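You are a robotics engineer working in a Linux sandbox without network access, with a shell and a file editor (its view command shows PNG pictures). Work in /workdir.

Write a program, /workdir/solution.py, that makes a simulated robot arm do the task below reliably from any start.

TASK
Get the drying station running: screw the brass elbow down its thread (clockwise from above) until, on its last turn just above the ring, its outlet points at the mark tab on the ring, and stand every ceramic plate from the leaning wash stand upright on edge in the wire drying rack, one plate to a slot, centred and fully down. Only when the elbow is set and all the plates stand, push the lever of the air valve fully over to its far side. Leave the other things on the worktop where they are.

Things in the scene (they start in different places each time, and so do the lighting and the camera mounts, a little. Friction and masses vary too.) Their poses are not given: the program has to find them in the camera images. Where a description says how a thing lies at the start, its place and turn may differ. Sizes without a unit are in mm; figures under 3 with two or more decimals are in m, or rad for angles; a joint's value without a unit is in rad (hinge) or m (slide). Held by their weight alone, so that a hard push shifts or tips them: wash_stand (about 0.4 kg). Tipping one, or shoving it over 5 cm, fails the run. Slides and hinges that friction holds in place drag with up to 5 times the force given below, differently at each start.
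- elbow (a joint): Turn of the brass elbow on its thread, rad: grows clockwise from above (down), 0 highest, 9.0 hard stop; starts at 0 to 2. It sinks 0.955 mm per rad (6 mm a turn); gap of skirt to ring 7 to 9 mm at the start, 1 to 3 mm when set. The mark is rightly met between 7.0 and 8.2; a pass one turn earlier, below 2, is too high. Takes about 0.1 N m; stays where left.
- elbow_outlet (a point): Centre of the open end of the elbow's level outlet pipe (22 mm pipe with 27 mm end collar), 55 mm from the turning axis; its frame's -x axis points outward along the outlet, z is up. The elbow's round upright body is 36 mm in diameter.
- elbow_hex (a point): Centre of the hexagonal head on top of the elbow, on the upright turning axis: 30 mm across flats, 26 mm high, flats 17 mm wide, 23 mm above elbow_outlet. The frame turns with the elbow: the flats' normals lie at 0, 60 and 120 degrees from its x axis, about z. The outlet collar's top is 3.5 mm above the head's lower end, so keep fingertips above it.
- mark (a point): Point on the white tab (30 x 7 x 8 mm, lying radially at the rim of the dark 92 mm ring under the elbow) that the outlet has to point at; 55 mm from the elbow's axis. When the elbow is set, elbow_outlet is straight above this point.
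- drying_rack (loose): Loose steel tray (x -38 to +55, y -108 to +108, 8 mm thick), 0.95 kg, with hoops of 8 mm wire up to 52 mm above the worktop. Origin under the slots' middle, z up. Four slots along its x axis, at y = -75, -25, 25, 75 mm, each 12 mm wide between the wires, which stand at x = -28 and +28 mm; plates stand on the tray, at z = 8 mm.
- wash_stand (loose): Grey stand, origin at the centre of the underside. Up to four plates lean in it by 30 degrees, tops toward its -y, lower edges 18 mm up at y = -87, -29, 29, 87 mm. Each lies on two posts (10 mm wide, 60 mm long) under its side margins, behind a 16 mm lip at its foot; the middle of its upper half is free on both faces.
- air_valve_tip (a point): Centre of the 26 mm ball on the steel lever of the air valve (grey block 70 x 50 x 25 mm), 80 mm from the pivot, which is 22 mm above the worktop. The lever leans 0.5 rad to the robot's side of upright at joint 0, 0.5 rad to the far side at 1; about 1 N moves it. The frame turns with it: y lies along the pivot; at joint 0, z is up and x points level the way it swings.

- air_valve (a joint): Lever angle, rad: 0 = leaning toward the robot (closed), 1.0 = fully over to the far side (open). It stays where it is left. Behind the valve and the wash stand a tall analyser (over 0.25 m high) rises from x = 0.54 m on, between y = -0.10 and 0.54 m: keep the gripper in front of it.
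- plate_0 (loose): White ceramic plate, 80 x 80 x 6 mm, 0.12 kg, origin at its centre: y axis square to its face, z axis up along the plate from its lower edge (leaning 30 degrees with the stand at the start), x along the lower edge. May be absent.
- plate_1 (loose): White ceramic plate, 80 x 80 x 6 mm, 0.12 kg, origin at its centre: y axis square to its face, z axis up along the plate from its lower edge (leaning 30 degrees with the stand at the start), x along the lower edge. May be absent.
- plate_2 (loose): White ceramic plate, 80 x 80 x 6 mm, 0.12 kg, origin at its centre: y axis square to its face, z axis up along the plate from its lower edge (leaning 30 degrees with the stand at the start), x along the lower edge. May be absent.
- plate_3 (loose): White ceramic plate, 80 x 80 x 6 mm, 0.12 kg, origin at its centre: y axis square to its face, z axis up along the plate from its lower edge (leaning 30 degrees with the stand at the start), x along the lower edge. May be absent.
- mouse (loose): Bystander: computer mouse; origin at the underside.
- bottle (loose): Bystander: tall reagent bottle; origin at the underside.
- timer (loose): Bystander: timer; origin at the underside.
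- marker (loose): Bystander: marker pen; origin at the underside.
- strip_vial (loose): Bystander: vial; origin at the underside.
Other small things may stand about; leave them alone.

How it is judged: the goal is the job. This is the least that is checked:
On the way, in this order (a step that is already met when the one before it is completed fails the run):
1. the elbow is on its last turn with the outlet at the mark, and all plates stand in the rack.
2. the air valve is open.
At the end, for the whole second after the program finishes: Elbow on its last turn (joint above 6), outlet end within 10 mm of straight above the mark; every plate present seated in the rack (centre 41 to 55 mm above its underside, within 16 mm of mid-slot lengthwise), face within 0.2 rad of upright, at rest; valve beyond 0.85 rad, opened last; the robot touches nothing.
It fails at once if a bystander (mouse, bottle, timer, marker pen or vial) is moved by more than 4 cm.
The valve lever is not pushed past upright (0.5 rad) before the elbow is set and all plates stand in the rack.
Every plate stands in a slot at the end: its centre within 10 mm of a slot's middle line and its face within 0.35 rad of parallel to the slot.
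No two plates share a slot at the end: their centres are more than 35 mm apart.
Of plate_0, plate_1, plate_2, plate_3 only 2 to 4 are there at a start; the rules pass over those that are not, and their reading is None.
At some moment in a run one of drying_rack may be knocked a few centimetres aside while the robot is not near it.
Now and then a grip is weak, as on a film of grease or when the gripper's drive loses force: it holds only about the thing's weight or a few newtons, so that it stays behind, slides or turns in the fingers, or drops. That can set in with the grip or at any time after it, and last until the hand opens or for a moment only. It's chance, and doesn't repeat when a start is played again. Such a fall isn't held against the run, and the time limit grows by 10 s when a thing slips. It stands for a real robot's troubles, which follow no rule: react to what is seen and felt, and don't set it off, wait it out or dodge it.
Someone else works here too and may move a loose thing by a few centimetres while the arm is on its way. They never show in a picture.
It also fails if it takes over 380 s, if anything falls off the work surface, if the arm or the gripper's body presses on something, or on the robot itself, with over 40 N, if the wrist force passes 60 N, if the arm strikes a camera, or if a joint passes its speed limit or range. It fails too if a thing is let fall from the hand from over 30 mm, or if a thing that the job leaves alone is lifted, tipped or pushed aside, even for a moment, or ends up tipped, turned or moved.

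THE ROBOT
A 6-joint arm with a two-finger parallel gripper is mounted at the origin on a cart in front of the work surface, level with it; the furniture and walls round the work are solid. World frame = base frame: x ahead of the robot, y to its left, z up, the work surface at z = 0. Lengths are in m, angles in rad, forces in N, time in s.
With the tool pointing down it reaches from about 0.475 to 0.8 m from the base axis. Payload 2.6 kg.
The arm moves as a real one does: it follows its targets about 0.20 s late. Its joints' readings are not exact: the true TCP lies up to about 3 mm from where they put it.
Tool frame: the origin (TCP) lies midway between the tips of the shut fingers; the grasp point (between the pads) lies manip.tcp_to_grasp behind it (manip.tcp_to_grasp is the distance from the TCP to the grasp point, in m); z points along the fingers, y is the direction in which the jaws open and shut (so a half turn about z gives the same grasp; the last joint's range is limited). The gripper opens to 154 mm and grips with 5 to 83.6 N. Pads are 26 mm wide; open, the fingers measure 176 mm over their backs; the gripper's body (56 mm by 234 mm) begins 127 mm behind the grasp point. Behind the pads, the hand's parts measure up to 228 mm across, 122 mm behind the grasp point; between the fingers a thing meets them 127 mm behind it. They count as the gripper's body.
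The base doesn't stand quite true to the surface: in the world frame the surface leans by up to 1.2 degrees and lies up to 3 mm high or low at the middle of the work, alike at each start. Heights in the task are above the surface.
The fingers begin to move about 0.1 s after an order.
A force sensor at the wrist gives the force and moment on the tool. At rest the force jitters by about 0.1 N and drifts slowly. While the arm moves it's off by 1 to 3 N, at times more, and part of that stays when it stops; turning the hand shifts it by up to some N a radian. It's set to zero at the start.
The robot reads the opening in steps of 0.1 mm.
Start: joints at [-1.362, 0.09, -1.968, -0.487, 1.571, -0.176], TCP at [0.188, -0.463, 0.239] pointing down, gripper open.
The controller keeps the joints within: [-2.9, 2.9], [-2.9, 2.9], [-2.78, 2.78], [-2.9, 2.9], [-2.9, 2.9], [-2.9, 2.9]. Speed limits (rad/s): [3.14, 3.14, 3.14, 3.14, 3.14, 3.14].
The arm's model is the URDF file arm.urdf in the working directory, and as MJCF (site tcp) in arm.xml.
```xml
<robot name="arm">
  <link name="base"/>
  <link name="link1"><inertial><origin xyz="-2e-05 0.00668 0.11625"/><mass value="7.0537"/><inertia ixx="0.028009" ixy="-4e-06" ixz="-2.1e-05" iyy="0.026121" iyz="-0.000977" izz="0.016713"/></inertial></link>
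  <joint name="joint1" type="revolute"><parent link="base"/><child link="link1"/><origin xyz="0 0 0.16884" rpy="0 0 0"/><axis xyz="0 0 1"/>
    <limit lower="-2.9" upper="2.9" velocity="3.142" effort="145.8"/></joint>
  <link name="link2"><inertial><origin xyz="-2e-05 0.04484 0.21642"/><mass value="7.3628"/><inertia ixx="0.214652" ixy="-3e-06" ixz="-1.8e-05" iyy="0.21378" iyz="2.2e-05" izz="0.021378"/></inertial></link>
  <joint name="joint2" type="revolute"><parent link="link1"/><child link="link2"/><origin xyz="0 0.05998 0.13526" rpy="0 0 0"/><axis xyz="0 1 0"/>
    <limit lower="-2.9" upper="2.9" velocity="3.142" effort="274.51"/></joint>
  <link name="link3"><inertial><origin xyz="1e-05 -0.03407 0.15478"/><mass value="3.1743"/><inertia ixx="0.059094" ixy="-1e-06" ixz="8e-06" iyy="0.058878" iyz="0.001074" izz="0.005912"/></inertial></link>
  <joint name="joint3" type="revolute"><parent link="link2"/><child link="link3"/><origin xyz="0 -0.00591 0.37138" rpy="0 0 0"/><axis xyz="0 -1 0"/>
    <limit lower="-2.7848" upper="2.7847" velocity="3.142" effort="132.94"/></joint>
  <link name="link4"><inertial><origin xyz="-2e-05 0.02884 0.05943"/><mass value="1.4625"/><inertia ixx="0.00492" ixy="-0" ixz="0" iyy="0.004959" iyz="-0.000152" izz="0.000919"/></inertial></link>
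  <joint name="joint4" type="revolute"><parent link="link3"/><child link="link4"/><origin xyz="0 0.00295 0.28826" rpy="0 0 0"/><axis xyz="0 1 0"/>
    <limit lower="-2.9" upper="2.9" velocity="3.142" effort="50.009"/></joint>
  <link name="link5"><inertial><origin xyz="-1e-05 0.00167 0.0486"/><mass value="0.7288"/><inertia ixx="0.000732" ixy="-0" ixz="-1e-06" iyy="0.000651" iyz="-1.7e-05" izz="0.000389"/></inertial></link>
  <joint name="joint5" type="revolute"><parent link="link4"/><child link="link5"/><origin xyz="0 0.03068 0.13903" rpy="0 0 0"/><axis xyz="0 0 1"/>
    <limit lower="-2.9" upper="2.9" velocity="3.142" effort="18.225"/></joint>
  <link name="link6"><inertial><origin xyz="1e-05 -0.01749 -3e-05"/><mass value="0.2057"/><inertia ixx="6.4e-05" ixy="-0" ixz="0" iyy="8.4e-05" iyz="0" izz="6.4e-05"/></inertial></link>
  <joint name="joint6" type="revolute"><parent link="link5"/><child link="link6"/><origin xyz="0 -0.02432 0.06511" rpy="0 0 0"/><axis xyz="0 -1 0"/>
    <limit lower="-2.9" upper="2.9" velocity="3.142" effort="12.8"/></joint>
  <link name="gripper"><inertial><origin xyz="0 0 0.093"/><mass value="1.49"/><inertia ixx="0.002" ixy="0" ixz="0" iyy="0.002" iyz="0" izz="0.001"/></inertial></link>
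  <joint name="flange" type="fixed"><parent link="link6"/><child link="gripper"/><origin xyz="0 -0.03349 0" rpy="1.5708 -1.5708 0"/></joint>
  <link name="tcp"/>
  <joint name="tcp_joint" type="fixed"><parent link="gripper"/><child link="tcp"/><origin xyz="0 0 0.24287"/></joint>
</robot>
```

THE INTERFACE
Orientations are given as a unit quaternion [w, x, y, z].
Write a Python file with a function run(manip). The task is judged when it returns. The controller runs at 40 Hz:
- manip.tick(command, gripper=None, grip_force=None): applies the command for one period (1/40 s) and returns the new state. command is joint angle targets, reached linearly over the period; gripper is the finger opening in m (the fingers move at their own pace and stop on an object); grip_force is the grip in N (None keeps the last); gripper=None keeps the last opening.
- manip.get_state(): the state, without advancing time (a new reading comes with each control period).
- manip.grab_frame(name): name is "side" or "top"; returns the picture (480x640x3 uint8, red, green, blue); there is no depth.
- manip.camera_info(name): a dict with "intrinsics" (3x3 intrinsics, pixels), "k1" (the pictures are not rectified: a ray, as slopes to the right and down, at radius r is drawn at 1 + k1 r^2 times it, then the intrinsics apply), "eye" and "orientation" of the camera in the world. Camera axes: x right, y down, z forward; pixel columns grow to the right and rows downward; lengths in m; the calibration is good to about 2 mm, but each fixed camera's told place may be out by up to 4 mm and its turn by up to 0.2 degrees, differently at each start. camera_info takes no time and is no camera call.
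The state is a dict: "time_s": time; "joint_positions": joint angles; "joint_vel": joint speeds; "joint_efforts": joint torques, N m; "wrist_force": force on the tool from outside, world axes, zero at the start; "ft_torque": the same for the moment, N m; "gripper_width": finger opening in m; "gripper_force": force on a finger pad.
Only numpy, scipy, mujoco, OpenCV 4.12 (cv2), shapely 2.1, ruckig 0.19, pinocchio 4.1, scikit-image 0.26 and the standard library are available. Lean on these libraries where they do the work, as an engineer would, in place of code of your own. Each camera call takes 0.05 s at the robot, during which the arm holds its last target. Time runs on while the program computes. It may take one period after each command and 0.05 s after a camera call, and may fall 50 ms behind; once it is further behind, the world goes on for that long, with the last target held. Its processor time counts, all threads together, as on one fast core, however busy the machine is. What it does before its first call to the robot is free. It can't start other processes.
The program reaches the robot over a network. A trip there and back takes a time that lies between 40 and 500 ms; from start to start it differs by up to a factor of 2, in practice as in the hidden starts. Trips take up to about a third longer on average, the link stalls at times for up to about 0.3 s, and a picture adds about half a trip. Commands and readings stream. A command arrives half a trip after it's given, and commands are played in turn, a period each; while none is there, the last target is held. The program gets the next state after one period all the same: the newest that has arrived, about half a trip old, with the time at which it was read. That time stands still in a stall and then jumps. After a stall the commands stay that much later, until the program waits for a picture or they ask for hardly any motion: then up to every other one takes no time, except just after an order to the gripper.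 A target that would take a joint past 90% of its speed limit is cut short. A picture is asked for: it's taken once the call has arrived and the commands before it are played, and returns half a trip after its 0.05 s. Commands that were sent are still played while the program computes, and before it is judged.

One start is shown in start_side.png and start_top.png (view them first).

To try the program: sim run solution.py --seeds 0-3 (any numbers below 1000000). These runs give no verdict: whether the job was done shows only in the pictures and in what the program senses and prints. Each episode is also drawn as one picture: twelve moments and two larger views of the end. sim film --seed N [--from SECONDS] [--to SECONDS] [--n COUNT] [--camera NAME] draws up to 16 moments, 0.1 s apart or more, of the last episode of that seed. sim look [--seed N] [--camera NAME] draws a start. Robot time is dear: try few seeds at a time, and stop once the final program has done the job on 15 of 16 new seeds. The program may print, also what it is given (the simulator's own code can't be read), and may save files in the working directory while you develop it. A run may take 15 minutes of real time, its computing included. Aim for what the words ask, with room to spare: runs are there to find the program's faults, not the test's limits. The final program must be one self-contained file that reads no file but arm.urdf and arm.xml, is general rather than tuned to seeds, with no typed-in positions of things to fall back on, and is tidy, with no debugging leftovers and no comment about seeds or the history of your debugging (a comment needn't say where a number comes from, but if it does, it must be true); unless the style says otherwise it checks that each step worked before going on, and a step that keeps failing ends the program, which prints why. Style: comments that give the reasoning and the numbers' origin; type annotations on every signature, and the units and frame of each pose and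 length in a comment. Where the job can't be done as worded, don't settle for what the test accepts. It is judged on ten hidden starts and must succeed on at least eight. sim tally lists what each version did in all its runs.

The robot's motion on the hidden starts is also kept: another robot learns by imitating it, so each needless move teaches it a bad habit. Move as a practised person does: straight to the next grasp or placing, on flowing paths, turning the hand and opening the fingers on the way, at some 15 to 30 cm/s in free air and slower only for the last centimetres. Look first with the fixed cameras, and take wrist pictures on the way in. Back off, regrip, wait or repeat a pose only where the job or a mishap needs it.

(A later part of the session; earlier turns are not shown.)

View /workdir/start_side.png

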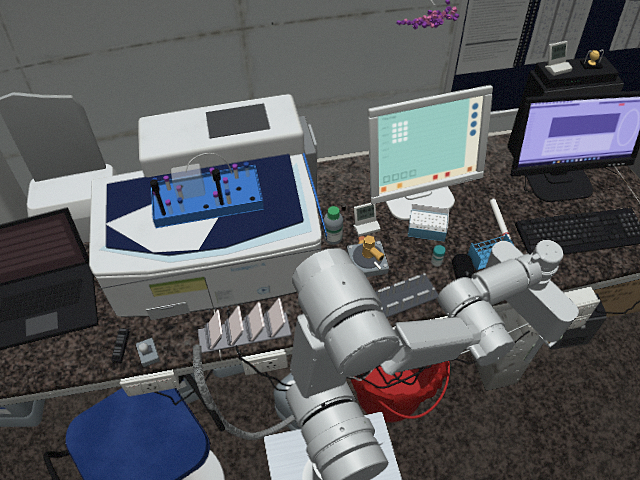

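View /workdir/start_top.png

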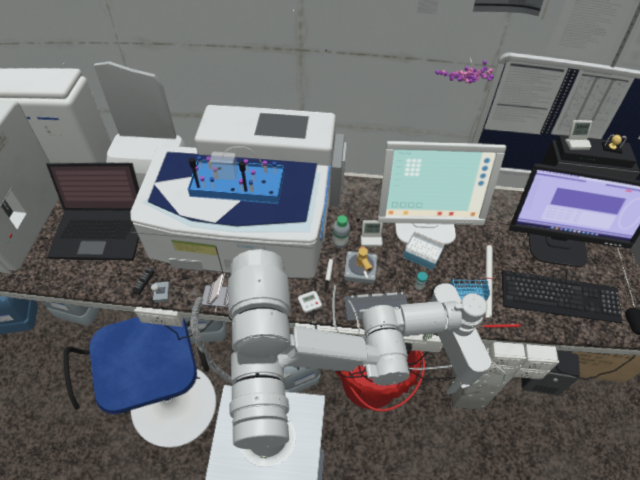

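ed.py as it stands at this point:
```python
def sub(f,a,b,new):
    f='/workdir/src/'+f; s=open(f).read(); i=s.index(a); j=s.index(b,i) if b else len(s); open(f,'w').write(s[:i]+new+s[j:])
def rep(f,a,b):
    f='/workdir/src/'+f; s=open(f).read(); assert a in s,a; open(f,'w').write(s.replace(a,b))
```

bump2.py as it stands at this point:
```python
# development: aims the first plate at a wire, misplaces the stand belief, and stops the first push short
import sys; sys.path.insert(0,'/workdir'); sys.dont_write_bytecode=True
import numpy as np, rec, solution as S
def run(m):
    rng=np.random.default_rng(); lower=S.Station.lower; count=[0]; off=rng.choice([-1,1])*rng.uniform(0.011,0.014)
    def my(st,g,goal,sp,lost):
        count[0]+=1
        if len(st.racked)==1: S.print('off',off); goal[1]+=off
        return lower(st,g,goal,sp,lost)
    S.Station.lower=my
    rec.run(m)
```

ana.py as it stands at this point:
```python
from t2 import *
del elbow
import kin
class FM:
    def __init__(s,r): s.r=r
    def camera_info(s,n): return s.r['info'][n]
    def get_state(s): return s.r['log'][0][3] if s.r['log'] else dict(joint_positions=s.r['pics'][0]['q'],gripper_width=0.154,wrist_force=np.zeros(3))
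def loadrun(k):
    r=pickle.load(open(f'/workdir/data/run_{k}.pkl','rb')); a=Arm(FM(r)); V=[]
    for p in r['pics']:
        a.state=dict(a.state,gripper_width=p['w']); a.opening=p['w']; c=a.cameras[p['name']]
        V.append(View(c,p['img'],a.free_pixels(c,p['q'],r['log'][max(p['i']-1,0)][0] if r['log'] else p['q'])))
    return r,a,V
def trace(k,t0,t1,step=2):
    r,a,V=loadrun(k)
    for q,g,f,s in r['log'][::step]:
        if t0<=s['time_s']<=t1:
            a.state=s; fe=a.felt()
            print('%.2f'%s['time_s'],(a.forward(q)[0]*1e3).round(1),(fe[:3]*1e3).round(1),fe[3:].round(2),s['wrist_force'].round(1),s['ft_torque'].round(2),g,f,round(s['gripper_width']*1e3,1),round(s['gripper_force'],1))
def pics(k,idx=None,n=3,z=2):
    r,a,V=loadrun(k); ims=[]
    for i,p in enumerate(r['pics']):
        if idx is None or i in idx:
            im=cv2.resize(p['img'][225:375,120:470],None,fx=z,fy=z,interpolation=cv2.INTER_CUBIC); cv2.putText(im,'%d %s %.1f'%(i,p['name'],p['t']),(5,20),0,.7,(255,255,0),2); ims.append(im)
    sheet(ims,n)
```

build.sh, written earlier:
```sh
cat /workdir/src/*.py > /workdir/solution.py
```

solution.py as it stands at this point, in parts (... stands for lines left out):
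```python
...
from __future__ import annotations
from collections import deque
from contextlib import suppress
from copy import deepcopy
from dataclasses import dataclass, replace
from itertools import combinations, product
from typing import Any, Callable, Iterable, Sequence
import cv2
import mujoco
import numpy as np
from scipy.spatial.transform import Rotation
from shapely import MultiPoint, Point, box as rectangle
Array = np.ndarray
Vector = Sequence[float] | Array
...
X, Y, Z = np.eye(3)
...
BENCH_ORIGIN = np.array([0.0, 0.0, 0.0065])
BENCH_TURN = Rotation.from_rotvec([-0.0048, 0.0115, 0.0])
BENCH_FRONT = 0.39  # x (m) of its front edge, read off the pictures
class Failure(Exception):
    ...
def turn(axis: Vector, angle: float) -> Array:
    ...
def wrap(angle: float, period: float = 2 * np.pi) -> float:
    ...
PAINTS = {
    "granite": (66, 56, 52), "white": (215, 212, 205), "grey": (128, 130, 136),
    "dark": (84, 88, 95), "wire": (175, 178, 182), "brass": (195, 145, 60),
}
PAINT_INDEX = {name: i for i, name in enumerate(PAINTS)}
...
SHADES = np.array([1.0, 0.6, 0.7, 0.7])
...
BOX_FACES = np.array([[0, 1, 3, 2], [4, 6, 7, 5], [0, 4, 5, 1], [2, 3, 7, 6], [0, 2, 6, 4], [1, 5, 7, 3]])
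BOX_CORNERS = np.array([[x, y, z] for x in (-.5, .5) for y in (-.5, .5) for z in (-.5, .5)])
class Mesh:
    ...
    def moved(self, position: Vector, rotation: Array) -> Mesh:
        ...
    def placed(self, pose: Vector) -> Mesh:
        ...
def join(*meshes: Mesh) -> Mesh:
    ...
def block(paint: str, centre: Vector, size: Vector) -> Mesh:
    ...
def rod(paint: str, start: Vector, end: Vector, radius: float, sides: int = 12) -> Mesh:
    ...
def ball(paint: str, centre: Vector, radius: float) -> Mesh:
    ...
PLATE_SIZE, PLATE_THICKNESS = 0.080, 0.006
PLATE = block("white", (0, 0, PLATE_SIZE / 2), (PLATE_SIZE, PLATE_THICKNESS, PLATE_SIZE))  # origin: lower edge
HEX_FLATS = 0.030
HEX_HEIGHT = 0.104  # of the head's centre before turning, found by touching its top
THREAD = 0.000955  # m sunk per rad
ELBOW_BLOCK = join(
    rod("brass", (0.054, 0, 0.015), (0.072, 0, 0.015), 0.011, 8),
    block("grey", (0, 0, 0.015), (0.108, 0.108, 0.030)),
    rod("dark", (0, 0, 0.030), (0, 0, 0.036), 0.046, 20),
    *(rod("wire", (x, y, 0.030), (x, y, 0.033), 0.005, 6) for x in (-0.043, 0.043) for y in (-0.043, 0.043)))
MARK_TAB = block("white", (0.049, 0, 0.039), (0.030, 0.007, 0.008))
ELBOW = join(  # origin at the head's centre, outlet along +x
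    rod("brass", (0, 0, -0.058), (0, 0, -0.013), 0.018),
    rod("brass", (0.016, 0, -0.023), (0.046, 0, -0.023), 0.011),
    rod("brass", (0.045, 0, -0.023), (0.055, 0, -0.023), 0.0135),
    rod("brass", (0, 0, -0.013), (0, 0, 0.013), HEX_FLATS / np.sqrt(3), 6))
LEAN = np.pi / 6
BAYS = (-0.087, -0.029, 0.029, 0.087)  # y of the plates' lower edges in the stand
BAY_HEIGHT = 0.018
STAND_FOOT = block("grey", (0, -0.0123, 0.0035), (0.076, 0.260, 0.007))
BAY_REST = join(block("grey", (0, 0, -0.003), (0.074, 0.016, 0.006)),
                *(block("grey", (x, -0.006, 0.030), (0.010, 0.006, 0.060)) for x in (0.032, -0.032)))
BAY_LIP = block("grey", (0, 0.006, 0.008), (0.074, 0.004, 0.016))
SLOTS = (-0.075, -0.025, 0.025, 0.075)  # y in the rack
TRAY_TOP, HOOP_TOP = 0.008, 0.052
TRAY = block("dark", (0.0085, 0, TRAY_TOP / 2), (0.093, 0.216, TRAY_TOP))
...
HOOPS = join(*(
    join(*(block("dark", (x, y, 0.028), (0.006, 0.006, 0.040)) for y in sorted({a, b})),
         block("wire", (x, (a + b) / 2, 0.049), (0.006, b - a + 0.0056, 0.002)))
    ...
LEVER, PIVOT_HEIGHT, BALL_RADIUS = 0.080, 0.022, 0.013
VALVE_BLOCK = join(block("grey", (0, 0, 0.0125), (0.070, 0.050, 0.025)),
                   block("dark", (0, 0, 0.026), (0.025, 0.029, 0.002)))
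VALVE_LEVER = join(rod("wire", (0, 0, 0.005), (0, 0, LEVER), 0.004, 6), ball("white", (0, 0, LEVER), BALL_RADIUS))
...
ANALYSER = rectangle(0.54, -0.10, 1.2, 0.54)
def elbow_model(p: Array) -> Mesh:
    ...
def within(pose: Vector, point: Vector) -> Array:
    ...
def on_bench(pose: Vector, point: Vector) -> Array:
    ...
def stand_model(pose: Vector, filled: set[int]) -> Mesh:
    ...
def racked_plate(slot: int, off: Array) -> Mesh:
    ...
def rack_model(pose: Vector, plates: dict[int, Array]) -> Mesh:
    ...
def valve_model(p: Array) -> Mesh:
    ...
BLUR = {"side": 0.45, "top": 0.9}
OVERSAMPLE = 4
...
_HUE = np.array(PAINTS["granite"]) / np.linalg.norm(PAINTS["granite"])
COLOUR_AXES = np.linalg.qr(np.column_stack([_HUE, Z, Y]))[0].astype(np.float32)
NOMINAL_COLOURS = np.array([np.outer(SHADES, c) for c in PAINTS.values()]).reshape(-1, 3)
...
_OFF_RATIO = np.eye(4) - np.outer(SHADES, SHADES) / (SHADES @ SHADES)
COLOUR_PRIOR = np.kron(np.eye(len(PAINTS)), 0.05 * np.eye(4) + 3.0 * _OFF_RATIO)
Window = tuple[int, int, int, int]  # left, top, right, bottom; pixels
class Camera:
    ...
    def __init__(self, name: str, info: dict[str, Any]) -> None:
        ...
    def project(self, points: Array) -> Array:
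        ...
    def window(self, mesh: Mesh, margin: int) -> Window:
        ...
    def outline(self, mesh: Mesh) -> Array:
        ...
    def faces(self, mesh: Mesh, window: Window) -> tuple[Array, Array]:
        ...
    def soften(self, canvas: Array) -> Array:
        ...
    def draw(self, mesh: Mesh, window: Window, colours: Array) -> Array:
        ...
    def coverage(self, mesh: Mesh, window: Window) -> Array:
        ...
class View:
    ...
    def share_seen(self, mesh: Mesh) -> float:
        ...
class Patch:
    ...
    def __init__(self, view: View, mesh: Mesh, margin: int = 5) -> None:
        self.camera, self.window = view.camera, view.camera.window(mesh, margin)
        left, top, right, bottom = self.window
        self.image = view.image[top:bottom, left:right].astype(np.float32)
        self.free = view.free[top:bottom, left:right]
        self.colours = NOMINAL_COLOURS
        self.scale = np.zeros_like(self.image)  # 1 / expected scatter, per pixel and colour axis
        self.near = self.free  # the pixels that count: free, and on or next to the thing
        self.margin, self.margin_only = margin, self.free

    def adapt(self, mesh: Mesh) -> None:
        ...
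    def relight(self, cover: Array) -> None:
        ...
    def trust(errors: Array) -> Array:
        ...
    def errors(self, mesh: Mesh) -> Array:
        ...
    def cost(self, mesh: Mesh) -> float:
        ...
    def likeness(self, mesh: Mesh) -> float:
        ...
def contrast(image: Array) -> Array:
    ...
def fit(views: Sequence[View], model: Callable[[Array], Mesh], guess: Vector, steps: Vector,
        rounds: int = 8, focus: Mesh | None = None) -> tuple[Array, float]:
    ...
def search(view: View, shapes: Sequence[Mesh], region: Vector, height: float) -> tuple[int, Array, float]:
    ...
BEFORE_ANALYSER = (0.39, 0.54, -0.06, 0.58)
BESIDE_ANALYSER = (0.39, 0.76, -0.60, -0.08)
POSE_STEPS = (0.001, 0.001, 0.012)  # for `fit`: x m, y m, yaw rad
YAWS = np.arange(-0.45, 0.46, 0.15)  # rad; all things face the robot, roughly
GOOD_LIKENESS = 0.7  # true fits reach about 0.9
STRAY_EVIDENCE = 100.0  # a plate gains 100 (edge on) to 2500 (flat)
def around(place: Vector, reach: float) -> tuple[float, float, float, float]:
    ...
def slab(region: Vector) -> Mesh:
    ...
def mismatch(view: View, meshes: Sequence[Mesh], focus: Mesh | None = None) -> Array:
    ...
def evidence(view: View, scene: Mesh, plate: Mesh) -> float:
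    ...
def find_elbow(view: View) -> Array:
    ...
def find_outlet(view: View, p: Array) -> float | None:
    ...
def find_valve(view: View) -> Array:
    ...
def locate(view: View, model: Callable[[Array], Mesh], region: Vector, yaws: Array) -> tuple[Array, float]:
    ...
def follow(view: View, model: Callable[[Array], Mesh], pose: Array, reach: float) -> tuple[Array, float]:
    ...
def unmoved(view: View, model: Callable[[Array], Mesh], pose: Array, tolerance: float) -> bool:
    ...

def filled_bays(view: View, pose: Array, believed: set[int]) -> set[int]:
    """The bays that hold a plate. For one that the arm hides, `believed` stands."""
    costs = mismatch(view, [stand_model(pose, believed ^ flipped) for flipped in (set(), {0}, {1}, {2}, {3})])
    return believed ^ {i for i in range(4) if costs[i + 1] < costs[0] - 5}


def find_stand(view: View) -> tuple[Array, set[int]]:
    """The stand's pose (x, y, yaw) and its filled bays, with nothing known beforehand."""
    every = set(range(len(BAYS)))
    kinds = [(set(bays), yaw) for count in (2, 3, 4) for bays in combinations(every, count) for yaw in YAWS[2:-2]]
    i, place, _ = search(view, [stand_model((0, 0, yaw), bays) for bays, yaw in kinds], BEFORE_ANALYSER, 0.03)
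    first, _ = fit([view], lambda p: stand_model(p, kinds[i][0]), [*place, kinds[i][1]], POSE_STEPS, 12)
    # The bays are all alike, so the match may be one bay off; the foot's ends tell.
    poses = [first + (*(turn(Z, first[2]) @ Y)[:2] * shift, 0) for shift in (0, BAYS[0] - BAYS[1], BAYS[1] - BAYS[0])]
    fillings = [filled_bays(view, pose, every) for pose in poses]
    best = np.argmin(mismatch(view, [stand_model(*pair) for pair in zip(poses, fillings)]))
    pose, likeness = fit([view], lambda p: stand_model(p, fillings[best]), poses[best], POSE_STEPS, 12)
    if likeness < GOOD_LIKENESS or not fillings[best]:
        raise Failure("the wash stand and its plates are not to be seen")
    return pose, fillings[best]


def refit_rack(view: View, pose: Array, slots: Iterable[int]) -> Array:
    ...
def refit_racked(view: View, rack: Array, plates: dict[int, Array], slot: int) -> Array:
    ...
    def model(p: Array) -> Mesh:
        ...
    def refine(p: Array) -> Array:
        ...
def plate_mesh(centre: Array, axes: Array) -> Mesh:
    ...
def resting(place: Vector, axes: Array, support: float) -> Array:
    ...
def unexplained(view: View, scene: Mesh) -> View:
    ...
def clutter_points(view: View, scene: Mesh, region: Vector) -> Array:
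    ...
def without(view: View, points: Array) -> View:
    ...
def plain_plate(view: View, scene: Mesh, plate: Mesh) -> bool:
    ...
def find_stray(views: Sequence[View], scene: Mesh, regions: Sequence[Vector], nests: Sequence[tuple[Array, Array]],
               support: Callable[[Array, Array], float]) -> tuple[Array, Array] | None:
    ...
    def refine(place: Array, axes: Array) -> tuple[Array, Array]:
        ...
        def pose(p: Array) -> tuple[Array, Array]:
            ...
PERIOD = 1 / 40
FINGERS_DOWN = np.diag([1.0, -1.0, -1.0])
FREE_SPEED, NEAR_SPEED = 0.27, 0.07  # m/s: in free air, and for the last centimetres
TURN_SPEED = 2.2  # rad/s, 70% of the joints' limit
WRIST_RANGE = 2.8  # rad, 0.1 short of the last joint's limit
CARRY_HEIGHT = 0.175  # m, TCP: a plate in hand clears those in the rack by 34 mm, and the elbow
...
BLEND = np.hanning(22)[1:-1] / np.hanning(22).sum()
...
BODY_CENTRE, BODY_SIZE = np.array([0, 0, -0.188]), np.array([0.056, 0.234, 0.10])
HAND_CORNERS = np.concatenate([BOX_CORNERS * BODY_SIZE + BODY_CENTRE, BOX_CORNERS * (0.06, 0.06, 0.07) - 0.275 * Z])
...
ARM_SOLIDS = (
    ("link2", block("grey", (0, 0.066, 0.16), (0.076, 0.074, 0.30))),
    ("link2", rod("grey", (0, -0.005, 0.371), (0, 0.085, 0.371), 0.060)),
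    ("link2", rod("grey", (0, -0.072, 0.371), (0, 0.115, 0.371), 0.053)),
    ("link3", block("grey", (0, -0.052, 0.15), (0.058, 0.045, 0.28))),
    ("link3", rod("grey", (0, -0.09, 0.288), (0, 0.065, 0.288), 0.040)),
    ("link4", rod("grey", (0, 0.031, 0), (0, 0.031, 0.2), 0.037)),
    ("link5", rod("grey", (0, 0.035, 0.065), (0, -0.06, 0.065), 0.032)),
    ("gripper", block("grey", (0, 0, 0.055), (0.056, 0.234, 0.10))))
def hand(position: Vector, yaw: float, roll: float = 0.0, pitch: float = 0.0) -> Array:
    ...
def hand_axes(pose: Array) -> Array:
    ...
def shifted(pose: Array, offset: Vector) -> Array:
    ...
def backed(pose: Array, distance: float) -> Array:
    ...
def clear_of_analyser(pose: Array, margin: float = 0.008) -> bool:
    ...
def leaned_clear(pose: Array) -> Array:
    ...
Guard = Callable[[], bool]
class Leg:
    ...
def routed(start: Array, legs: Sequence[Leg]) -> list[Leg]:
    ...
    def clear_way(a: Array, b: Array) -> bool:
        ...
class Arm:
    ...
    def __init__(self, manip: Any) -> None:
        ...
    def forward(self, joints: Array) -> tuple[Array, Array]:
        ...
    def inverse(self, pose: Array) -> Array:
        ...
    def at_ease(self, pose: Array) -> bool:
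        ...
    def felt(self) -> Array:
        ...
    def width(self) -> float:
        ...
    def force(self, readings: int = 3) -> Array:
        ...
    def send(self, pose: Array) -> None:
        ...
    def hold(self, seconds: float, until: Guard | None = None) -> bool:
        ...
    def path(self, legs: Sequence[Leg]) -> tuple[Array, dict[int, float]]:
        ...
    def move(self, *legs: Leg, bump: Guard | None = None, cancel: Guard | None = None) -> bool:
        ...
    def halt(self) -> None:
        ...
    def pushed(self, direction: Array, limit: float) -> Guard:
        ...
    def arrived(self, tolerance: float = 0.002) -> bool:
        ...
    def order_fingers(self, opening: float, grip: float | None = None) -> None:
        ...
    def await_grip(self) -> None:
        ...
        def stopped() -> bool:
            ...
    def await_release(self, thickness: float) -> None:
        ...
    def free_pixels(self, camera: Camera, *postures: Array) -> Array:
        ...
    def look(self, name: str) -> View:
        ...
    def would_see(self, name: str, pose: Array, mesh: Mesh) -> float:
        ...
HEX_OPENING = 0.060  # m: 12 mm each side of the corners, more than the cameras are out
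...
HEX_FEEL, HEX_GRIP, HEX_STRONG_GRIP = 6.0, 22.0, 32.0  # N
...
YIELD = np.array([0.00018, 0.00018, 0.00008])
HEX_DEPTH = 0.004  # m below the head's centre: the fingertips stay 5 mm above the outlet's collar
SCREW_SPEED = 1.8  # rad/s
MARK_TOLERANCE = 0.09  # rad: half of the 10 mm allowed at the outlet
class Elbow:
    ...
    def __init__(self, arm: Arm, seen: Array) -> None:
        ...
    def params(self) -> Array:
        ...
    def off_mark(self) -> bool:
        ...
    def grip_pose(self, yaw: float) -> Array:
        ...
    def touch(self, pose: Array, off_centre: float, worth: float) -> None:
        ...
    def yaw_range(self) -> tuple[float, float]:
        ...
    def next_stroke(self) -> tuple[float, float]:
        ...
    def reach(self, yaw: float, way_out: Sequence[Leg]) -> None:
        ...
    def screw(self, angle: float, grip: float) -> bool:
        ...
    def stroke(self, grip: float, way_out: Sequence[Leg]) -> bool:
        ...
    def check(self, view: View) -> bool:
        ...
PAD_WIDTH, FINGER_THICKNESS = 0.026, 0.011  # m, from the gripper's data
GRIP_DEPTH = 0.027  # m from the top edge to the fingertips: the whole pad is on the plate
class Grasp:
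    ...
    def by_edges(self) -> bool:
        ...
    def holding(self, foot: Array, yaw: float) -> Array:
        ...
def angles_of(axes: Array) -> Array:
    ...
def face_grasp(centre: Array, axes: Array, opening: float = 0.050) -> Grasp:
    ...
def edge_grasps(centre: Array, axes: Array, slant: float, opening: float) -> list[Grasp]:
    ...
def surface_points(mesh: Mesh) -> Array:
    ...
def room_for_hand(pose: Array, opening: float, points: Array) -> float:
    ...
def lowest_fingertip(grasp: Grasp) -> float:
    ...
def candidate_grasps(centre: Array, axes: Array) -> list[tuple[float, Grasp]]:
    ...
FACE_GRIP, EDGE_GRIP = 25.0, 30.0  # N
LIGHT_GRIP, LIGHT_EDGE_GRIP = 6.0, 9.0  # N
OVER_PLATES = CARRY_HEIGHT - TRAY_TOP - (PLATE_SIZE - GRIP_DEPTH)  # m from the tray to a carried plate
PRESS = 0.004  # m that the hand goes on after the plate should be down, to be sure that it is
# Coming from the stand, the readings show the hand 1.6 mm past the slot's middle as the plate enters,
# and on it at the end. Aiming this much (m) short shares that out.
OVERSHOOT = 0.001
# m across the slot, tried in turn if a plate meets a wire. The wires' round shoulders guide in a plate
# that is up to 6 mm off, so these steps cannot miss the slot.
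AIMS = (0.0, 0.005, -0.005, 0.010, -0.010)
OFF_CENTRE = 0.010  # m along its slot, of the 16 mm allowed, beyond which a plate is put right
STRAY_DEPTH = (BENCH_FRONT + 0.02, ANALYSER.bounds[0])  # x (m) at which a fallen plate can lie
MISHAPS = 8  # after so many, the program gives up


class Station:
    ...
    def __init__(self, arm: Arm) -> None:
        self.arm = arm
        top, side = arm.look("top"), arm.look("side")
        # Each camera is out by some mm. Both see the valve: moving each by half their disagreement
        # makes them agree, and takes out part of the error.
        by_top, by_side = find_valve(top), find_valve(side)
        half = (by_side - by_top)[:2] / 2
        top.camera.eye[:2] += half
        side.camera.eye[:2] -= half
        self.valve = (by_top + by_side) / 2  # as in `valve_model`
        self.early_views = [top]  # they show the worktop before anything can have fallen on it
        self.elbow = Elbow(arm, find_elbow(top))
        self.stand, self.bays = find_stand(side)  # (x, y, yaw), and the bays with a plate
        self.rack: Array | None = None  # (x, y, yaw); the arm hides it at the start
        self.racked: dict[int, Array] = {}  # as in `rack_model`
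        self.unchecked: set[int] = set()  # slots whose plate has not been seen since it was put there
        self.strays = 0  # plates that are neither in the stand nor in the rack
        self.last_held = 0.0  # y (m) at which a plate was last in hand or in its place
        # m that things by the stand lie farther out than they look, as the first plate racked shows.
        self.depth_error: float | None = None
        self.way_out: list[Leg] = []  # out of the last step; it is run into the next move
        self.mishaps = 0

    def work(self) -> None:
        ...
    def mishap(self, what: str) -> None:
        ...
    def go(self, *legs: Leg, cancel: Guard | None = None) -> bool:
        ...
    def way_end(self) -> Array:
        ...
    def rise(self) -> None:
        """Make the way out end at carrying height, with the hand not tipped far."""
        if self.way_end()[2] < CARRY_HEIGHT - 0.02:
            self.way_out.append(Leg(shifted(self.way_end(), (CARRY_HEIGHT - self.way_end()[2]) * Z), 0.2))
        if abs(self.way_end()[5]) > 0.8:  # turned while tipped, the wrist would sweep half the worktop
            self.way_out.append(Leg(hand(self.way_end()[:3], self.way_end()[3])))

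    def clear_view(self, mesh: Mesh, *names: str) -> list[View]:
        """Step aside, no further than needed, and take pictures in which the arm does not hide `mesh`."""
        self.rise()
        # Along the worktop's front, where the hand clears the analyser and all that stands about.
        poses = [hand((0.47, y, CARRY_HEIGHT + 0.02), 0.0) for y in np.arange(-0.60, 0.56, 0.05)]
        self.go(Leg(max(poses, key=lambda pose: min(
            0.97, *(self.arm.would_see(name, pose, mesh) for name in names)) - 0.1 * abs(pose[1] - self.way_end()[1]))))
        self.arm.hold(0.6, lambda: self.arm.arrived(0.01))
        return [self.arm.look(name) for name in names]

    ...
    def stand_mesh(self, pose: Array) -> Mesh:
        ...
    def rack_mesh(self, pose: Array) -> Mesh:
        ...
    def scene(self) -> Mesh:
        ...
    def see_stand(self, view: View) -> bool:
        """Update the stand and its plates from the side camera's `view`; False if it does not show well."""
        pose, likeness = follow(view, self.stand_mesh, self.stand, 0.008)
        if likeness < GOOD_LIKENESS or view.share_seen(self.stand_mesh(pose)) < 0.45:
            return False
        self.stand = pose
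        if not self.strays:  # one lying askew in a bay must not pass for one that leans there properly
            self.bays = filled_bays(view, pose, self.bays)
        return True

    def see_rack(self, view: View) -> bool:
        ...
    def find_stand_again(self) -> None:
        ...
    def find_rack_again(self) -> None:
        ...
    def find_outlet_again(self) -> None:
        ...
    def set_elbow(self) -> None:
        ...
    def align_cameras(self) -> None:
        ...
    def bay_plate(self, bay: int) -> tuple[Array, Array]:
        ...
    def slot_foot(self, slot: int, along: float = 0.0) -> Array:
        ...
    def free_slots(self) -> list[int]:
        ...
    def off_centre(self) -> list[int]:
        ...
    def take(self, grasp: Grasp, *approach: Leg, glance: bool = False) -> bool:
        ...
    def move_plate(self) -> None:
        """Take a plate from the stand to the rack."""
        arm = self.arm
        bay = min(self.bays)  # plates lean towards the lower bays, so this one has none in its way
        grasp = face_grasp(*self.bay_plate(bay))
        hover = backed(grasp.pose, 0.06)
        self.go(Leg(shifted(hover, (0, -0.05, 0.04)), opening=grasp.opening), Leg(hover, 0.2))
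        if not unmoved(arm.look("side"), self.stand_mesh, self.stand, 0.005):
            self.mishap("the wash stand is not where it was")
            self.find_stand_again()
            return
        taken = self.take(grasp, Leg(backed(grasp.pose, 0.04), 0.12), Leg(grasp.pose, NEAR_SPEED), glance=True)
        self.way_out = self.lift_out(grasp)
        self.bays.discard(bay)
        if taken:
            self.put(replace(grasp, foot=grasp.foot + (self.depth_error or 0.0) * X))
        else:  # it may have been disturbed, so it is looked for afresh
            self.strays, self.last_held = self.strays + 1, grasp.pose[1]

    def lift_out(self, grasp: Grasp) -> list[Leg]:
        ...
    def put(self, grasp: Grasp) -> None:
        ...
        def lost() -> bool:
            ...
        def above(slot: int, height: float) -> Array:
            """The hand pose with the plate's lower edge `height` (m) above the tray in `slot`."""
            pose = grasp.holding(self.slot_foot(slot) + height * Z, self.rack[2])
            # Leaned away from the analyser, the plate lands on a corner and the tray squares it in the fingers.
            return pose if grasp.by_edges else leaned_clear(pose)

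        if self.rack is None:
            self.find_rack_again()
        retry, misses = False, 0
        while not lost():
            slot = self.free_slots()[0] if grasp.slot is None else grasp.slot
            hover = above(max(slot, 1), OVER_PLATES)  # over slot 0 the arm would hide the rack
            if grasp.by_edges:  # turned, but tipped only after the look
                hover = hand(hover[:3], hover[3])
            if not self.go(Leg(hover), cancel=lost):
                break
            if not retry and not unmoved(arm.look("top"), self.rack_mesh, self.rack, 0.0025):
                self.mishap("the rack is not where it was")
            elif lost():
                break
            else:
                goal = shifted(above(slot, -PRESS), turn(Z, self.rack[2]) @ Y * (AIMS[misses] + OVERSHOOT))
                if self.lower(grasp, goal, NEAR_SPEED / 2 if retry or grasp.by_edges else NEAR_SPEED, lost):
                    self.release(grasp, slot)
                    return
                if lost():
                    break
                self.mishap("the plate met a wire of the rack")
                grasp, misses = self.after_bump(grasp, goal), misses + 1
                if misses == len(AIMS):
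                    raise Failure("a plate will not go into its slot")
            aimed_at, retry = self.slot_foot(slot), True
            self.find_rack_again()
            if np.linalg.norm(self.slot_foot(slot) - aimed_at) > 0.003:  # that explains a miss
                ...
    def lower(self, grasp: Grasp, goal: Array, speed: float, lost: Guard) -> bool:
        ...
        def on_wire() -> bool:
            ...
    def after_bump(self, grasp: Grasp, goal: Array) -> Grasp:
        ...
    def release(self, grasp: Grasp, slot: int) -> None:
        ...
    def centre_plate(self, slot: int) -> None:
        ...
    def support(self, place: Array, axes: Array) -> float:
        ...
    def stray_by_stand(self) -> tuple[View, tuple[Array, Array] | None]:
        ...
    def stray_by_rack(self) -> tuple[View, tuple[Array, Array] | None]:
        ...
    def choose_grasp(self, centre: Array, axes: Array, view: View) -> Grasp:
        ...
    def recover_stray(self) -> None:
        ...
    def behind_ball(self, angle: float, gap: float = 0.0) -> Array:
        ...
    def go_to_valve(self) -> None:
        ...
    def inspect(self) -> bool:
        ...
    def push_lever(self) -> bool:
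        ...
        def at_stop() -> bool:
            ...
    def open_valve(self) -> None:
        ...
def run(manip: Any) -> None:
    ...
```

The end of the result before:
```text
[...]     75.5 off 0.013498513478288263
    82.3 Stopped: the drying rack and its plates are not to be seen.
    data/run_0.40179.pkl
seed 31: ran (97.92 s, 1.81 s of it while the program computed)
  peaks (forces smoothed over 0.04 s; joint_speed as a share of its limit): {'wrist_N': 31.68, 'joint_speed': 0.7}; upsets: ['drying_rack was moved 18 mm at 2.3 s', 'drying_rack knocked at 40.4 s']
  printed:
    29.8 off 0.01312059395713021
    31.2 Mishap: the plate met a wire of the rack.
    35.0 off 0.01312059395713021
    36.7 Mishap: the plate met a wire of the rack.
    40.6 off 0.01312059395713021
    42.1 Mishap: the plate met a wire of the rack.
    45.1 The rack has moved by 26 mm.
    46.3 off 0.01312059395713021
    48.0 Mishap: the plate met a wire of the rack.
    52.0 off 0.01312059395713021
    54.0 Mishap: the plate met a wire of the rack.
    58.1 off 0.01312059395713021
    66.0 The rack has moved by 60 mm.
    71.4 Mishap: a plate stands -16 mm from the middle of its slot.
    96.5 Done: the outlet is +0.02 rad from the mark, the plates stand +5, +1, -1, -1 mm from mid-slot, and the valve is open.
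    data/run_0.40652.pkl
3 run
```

```bash
cd /workdir && python - <<'E'
from ed import *
rep('i_job.py','> 0.003:  # that explains a miss','> 0.012:  # more than a miss can push it')
rep('i_job.py','''The wires' round shoulders guide in a plate
# that is up to 6 mm off, so these steps cannot miss the slot.''','''The wires' round shoulders guide in a plate
# that is up to 6 mm off, so steps of 5 mm do not pass over the slot.''')
E
sh build.sh; awk 'length>120' solution.py; sim run bump2.py --seeds 30 | cut -c1-200 | grep -vE "drawn|follow|unmoved.*True|refit"
```

```bash
cd /workdir && md5sum solution.py && sim run solution.py --seeds 600-603 | cut -c1-220 | grep -vE "printed:|drawn"
```

```text
seed 30: ran (63.45 s, 5.21 s of it while the program computed)
  peaks (forces smoothed over 0.04 s; joint_speed as a share of its limit): {'wrist_N': 12.63, 'joint_speed': 0.72}
  printed:
    30.2 off 0.011132952707025221
    31.7 Mishap: the plate met a wire of the rack.
    34.4 The rack has moved by 6 mm.
    35.6 off 0.011132952707025221
    36.8 Mishap: the plate met a wire of the rack.
    40.8 off 0.011132952707025221
    48.3 Mishap: the fingers hold 0.4 mm with 0 N.
    62.0 Stopped: a lost plate is nowhere to be seen; it may have bounced off the worktop.
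    data/run_0.40179.pkl
1 run
```

```text
95c368a89252340df21cd028800e1e7b  solution.py
seed 600: ran (53.91 s, 0.98 s of it while the program computed)
  peaks (forces smoothed over 0.04 s; joint_speed as a share of its limit): {'wrist_N': 19.6, 'joint_speed': 0.74}
    Done: the outlet is +0.01 rad from the mark, the plates stand +5, -2, -1 mm from mid-slot, and the valve is open.
seed 601: ran (29.57 s, 0.69 s of it while the program computed)
  peaks (forces smoothed over 0.04 s; joint_speed as a share of its limit): {'wrist_N': 21.19, 'joint_speed': 0.72}; upsets: ['drying_rack knocked at 8.9 s']
    Stopped: the drying rack is not to be seen.
seed 602: ran (43.03 s, 0.82 s of it while the program computed)
  peaks (forces smoothed over 0.04 s; joint_speed as a share of its limit): {'wrist_N': 25.53, 'joint_speed': 0.7}
    Done: the outlet is +0.01 rad from the mark, the plates stand +1, +4 mm from mid-slot, and the valve is open.
seed 603: ran (44.86 s, 0.94 s of it while the program computed)
  peaks (forces smoothed over 0.04 s; joint_speed as a share of its limit): {'wrist_N': 16.78, 'joint_speed': 0.72}
    Done: the outlet is +0.04 rad from the mark, the plates stand -0, +0 mm from mid-slot, and the valve is open.
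4 run
```

```bash
cd /workdir && cp data/run_0.40179.pkl data/run_s30.pkl; sim run rec.py --seeds 601 | cut -c1-200 | grep -vE "drawn" | tee /tmp/o.txt; k=$(grep -o "run_0.[0-9]*" /tmp/o.txt); cp data/$k.pkl data/run_s601.pkl; python - <<'E'
from ana import *
ims=[]
for k in ('s601','s30'):
    r,a,V=loadrun(k); print([(i,p['name'],round(p['t'],1)) for i,p in enumerate(r['pics'])])
    for i in ([0,4,5] if k=='s601' else [1]+list(range(len(V)-8,len(V)))):
        p=r['pics'][i]; im=cv2.resize(p['img'][245:365,160:450],None,fx=2.2,fy=2.2,interpolation=cv2.INTER_CUBIC); cv2.putText(im,'%s %d %s %.1f'%(k,i,p['name'],p['t']),(5,20),0,.7,(255,255,0),2); ims.append(im)
sheet(ims,3)
E
```

View /tmp/a.png

```text
seed 601: ran (29.64 s, 0.88 s of it while the program computed)
  peaks (forces smoothed over 0.04 s; joint_speed as a share of its limit): {'wrist_N': 24.08, 'joint_speed': 0.72}; upsets: ['drying_rack knocked at 8.9 s']
  printed:
    20.5     follow ('side', 0.92, [-0.0, -0.0, -1.4])
    23.8     unmoved ('side', True, 0.61)
    28.2 Stopped: the drying rack is not to be seen.
    data/run_0.40599.pkl
1 run
[(0, 'top', 0.2), (1, 'side', 0.5), (2, 'side', 20.5), (3, 'side', 23.8), (4, 'top', 25.4), (5, 'top', 28.2)]
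[(0, 'top', 0.2), (1, 'side', 0.5), (2, 'side', 14.1), (3, 'side', 17.3), (4, 'top', 18.9), (5, 'top', 21.3), (6, 'side', 23.5), (7, 'side', 25.9), (8, 'top', 27.4), (9, 'top', 30.2), (10, 'top', 34.3), (11, 'top', 39.5), (12, 'side', 44.0), (13, 'side', 46.2), (14, 'top', 48.0), (15, 'side', 52.7), (16, 'top', 58.4), (17, 'side', 58.7)]
```

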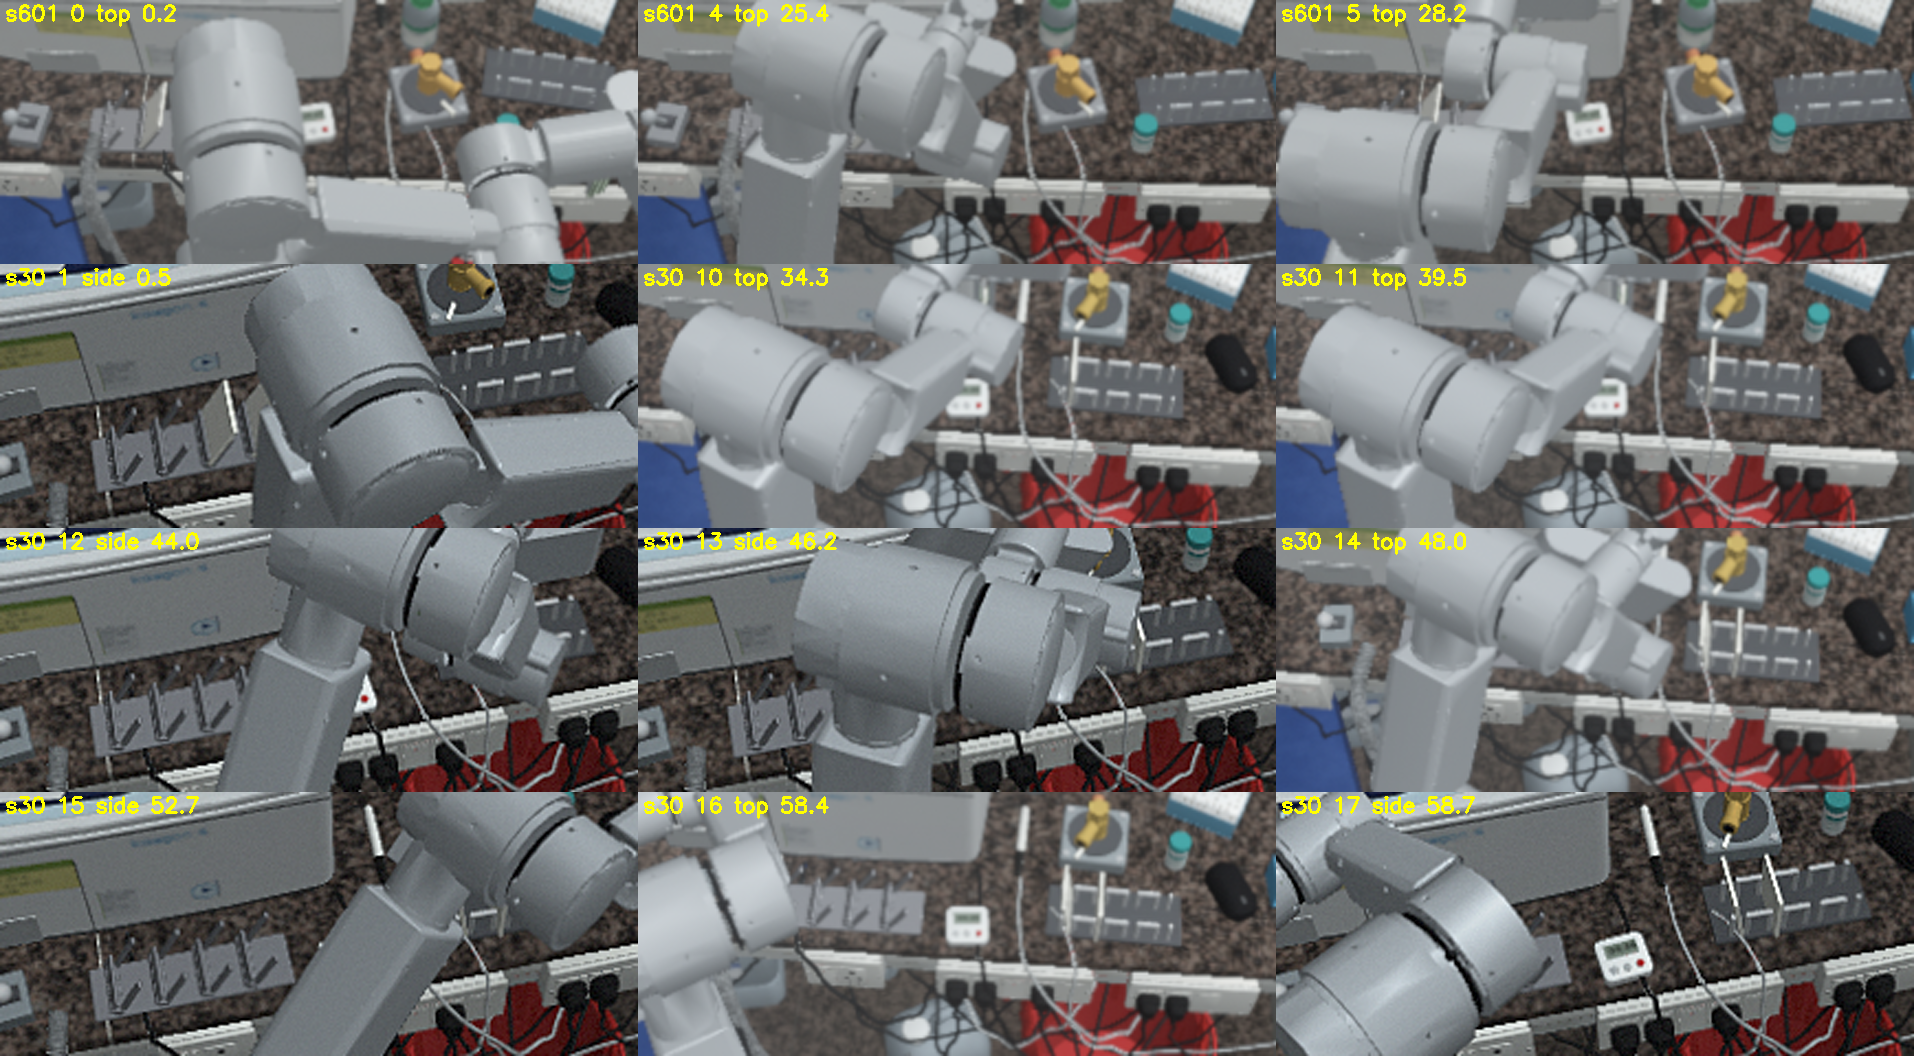

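```bash
cd /workdir && cat > t16.py <<'E'
from ana import *
r,a,V=loadrun('s601'); print(find_elbow(V[0])); ims=[]
for v in (V[4],V[5]):
    m=lambda p:rack_model(p,{})
    print([(round(s,2),p.round(3)) for _,p,s in [search(v,[m(np.array([0,0,y]))],BESIDE_ANALYSER,0.03) for y in YAWS]])
    p,l=locate(v,m,BESIDE_ANALYSER,YAWS); print(p,l); ims.append(show(v,m(p),6))
    p,l=locate(v,m,(0.5,0.62,-0.5,-0.35),YAWS); print(p,l); ims.append(show(v,m(p),6))
sheet(ims,2)
E
python t16.py
```

View /tmp/a.png

```text
[ 0.5282 -0.2219  0.2488  4.0771  3.836   0.104 ]
[(0.43, array([ 0.533, -0.439])), (0.48, array([ 0.533, -0.442])), (0.56, array([ 0.533, -0.445])), (0.7, array([ 0.527, -0.445])), (0.82, array([ 0.527, -0.445])), (0.67, array([ 0.53 , -0.445])), (0.59, array([ 0.524, -0.433]))]
[ 0.5292 -0.4477  0.1164] 0.6911233067512512
[ 0.5292 -0.4478  0.116 ] 0.6893720030784607
[(0.43, array([ 0.533, -0.439])), (0.49, array([ 0.533, -0.442])), (0.57, array([ 0.533, -0.445])), (0.7, array([ 0.527, -0.445])), (0.82, array([ 0.527, -0.445])), (0.67, array([ 0.53 , -0.445])), (0.59, array([ 0.524, -0.433]))]
[ 0.5292 -0.4478  0.1163] 0.6910765767097473
[ 0.5292 -0.4478  0.1151] 0.6914030909538269
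```

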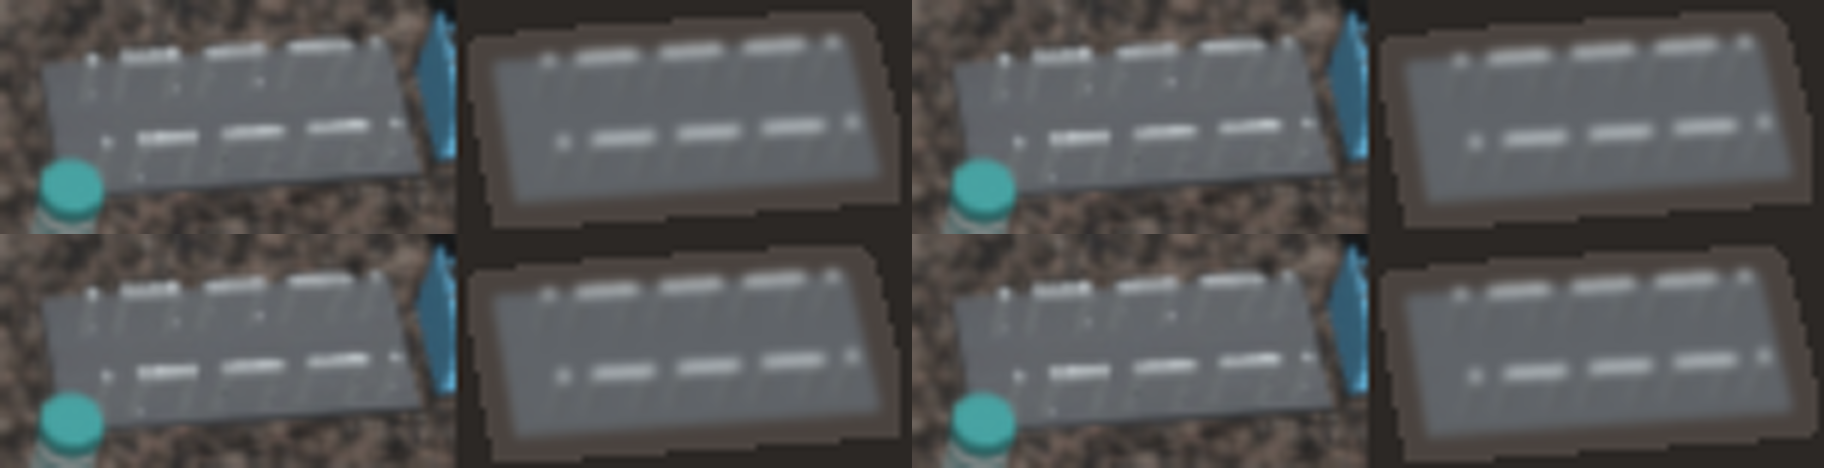

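```bash
cd /workdir && python - <<'E'
from ed import *
rep('d_camera.py','''        self.free = view.free[top:bottom, left:right]
''','''        # Nothing that is modelled is blue or green: that is a neighbour, such as the vial, in the way.
        gaudy = (self.image[..., 1:].max(-1) - self.image[..., 0] > 45).astype(np.uint8)
        self.free = view.free[top:bottom, left:right] & (cv2.dilate(gaudy, np.ones((3, 3), np.uint8)) == 0)
''')
rep('e_find.py','''    """The bays that hold a plate. For one that the arm hides, `believed` stands."""''','''    """The bays that hold a plate. For one that the arm hides altogether, `believed` stands."""''')
rep('e_find.py','def find_stand(','''def hidden_bays(view: View, pose: Array) -> set[int]:
    """The bays in which the arm would hide most of a plate, so that `filled_bays` may be wrong."""
    return {i for i, y in enumerate(BAYS)
            if view.share_seen(PLATE.moved((0, y, BAY_HEIGHT), turn(X, LEAN)).placed(pose)) < 0.5}


def find_stand(''')
rep('i_job.py','''        self.rack: Array | None''','''        self.doubtful = hidden_bays(side, self.stand)  # bays not yet seen well
        self.rack: Array | None''')
rep('i_job.py','''            self.bays = filled_bays(view, pose, self.bays)
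''','''            hidden = hidden_bays(view, pose)
            self.bays = (self.bays & hidden) | (filled_bays(view, pose, self.bays) - hidden)
            self.doubtful &= hidden
''')
rep('i_job.py','''        else:  # it may have been disturbed, so it is looked for afresh
''','''        elif bay in self.doubtful:  # there may never have been one
            self.find_stand_again()
        else:  # it may have been disturbed, so it is looked for afresh
''')
rep('i_job.py','''            if not self.go(Leg(hover), cancel=lost):''','''            if not self.go(*self.over_elbow(hover), Leg(hover), cancel=lost):''')
rep('i_job.py','''    def clear_view(''','''    def over_elbow(self, goal: Array) -> list[Leg]:
        """A leg that lifts a carried plate well over the elbow's head, if the way to the hand pose `goal` crosses it."""
        start = self.way_end()
        way = (goal - start)[:2]
        share = np.clip((self.elbow.axis - start[:2]) @ way / max(way @ way, 1e-6), 0.0, 1.0)
        nearest = start + share * (goal - start)
        if np.linalg.norm(nearest[:2] - self.elbow.axis) > PLATE_SIZE / 2 + HEX_FLATS:
            return []
        return [Leg(leaned_clear(hand((*nearest[:2], CARRY_HEIGHT + 0.025), *nearest[3:])))]

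    def clear_view(''')
E
sh build.sh; awk 'length>120' solution.py; python t16.py | grep -v array; sim run rec.py --seeds 601,10,30 | cut -c1-200 | grep -vE "drawn|follow|unmoved.*True"
```

```text
        """A leg that lifts a carried plate well over the elbow's head, if the way to the hand pose `goal` crosses it."""
[ 0.5282 -0.2219  0.2488  4.0771  3.836   0.104 ]
[ 0.5293 -0.4478  0.1152] 0.9421598315238953
[ 0.5292 -0.448   0.1143] 0.9418278932571411
[ 0.5293 -0.4479  0.1152] 0.942798912525177
[ 0.5293 -0.4478  0.1156] 0.9424298405647278
seed 601: ran (52.35 s, 1.03 s of it while the program computed)
  peaks (forces smoothed over 0.04 s; joint_speed as a share of its limit): {'wrist_N': 21.07, 'joint_speed': 0.72}; upsets: ['drying_rack knocked at 8.9 s']
  printed:
    36.0     refit_racked (3, [8.9, -2.1, -14.8, 5.4])
    46.7     refit_racked (2, [-4.1, -2.5, -20.3, 7.0])
    46.7     refit_racked (3, [8.4, -2.1, -22.3, 3.8])
    50.9 Done: the outlet is +0.03 rad from the mark, the plates stand +8, -4 mm from mid-slot, and the valve is open.
    data/run_0.40599.pkl
seed 10: ran (57.88 s, 1.1 s of it while the program computed)
  peaks (forces smoothed over 0.04 s; joint_speed as a share of its limit): {'wrist_N': 34.73, 'joint_speed': 0.73}
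  printed:
    41.4     refit_racked (3, [1.0, 2.2, 13.6, -1.1])
    51.7     refit_racked (2, [-2.3, 1.2, 8.0, 3.1])
    51.8     refit_racked (3, [1.1, 2.1, 16.2, 1.8])
    56.4 Done: the outlet is +0.00 rad from the mark, the plates stand +1, -2 mm from mid-slot, and the valve is open.
    data/run_0.38704.pkl
seed 30: ran (42.23 s, 0.78 s of it while the program computed)
  peaks (forces smoothed over 0.04 s; joint_speed as a share of its limit): {'wrist_N': 32.18, 'joint_speed': 0.72}
  printed:
    27.5     refit_racked (3, [5.2, -1.6, 2.5, 16.2])
    36.2     refit_racked (2, [0.3, -1.3, 7.1, 5.7])
    36.2     refit_racked (3, [5.3, -1.9, -2.6, 12.1])
    40.9 Done: the outlet is +0.03 rad from the mark, the plates stand +5, +0 mm from mid-slot, and the valve is open.
    data/run_0.40179.pkl
3 run
```

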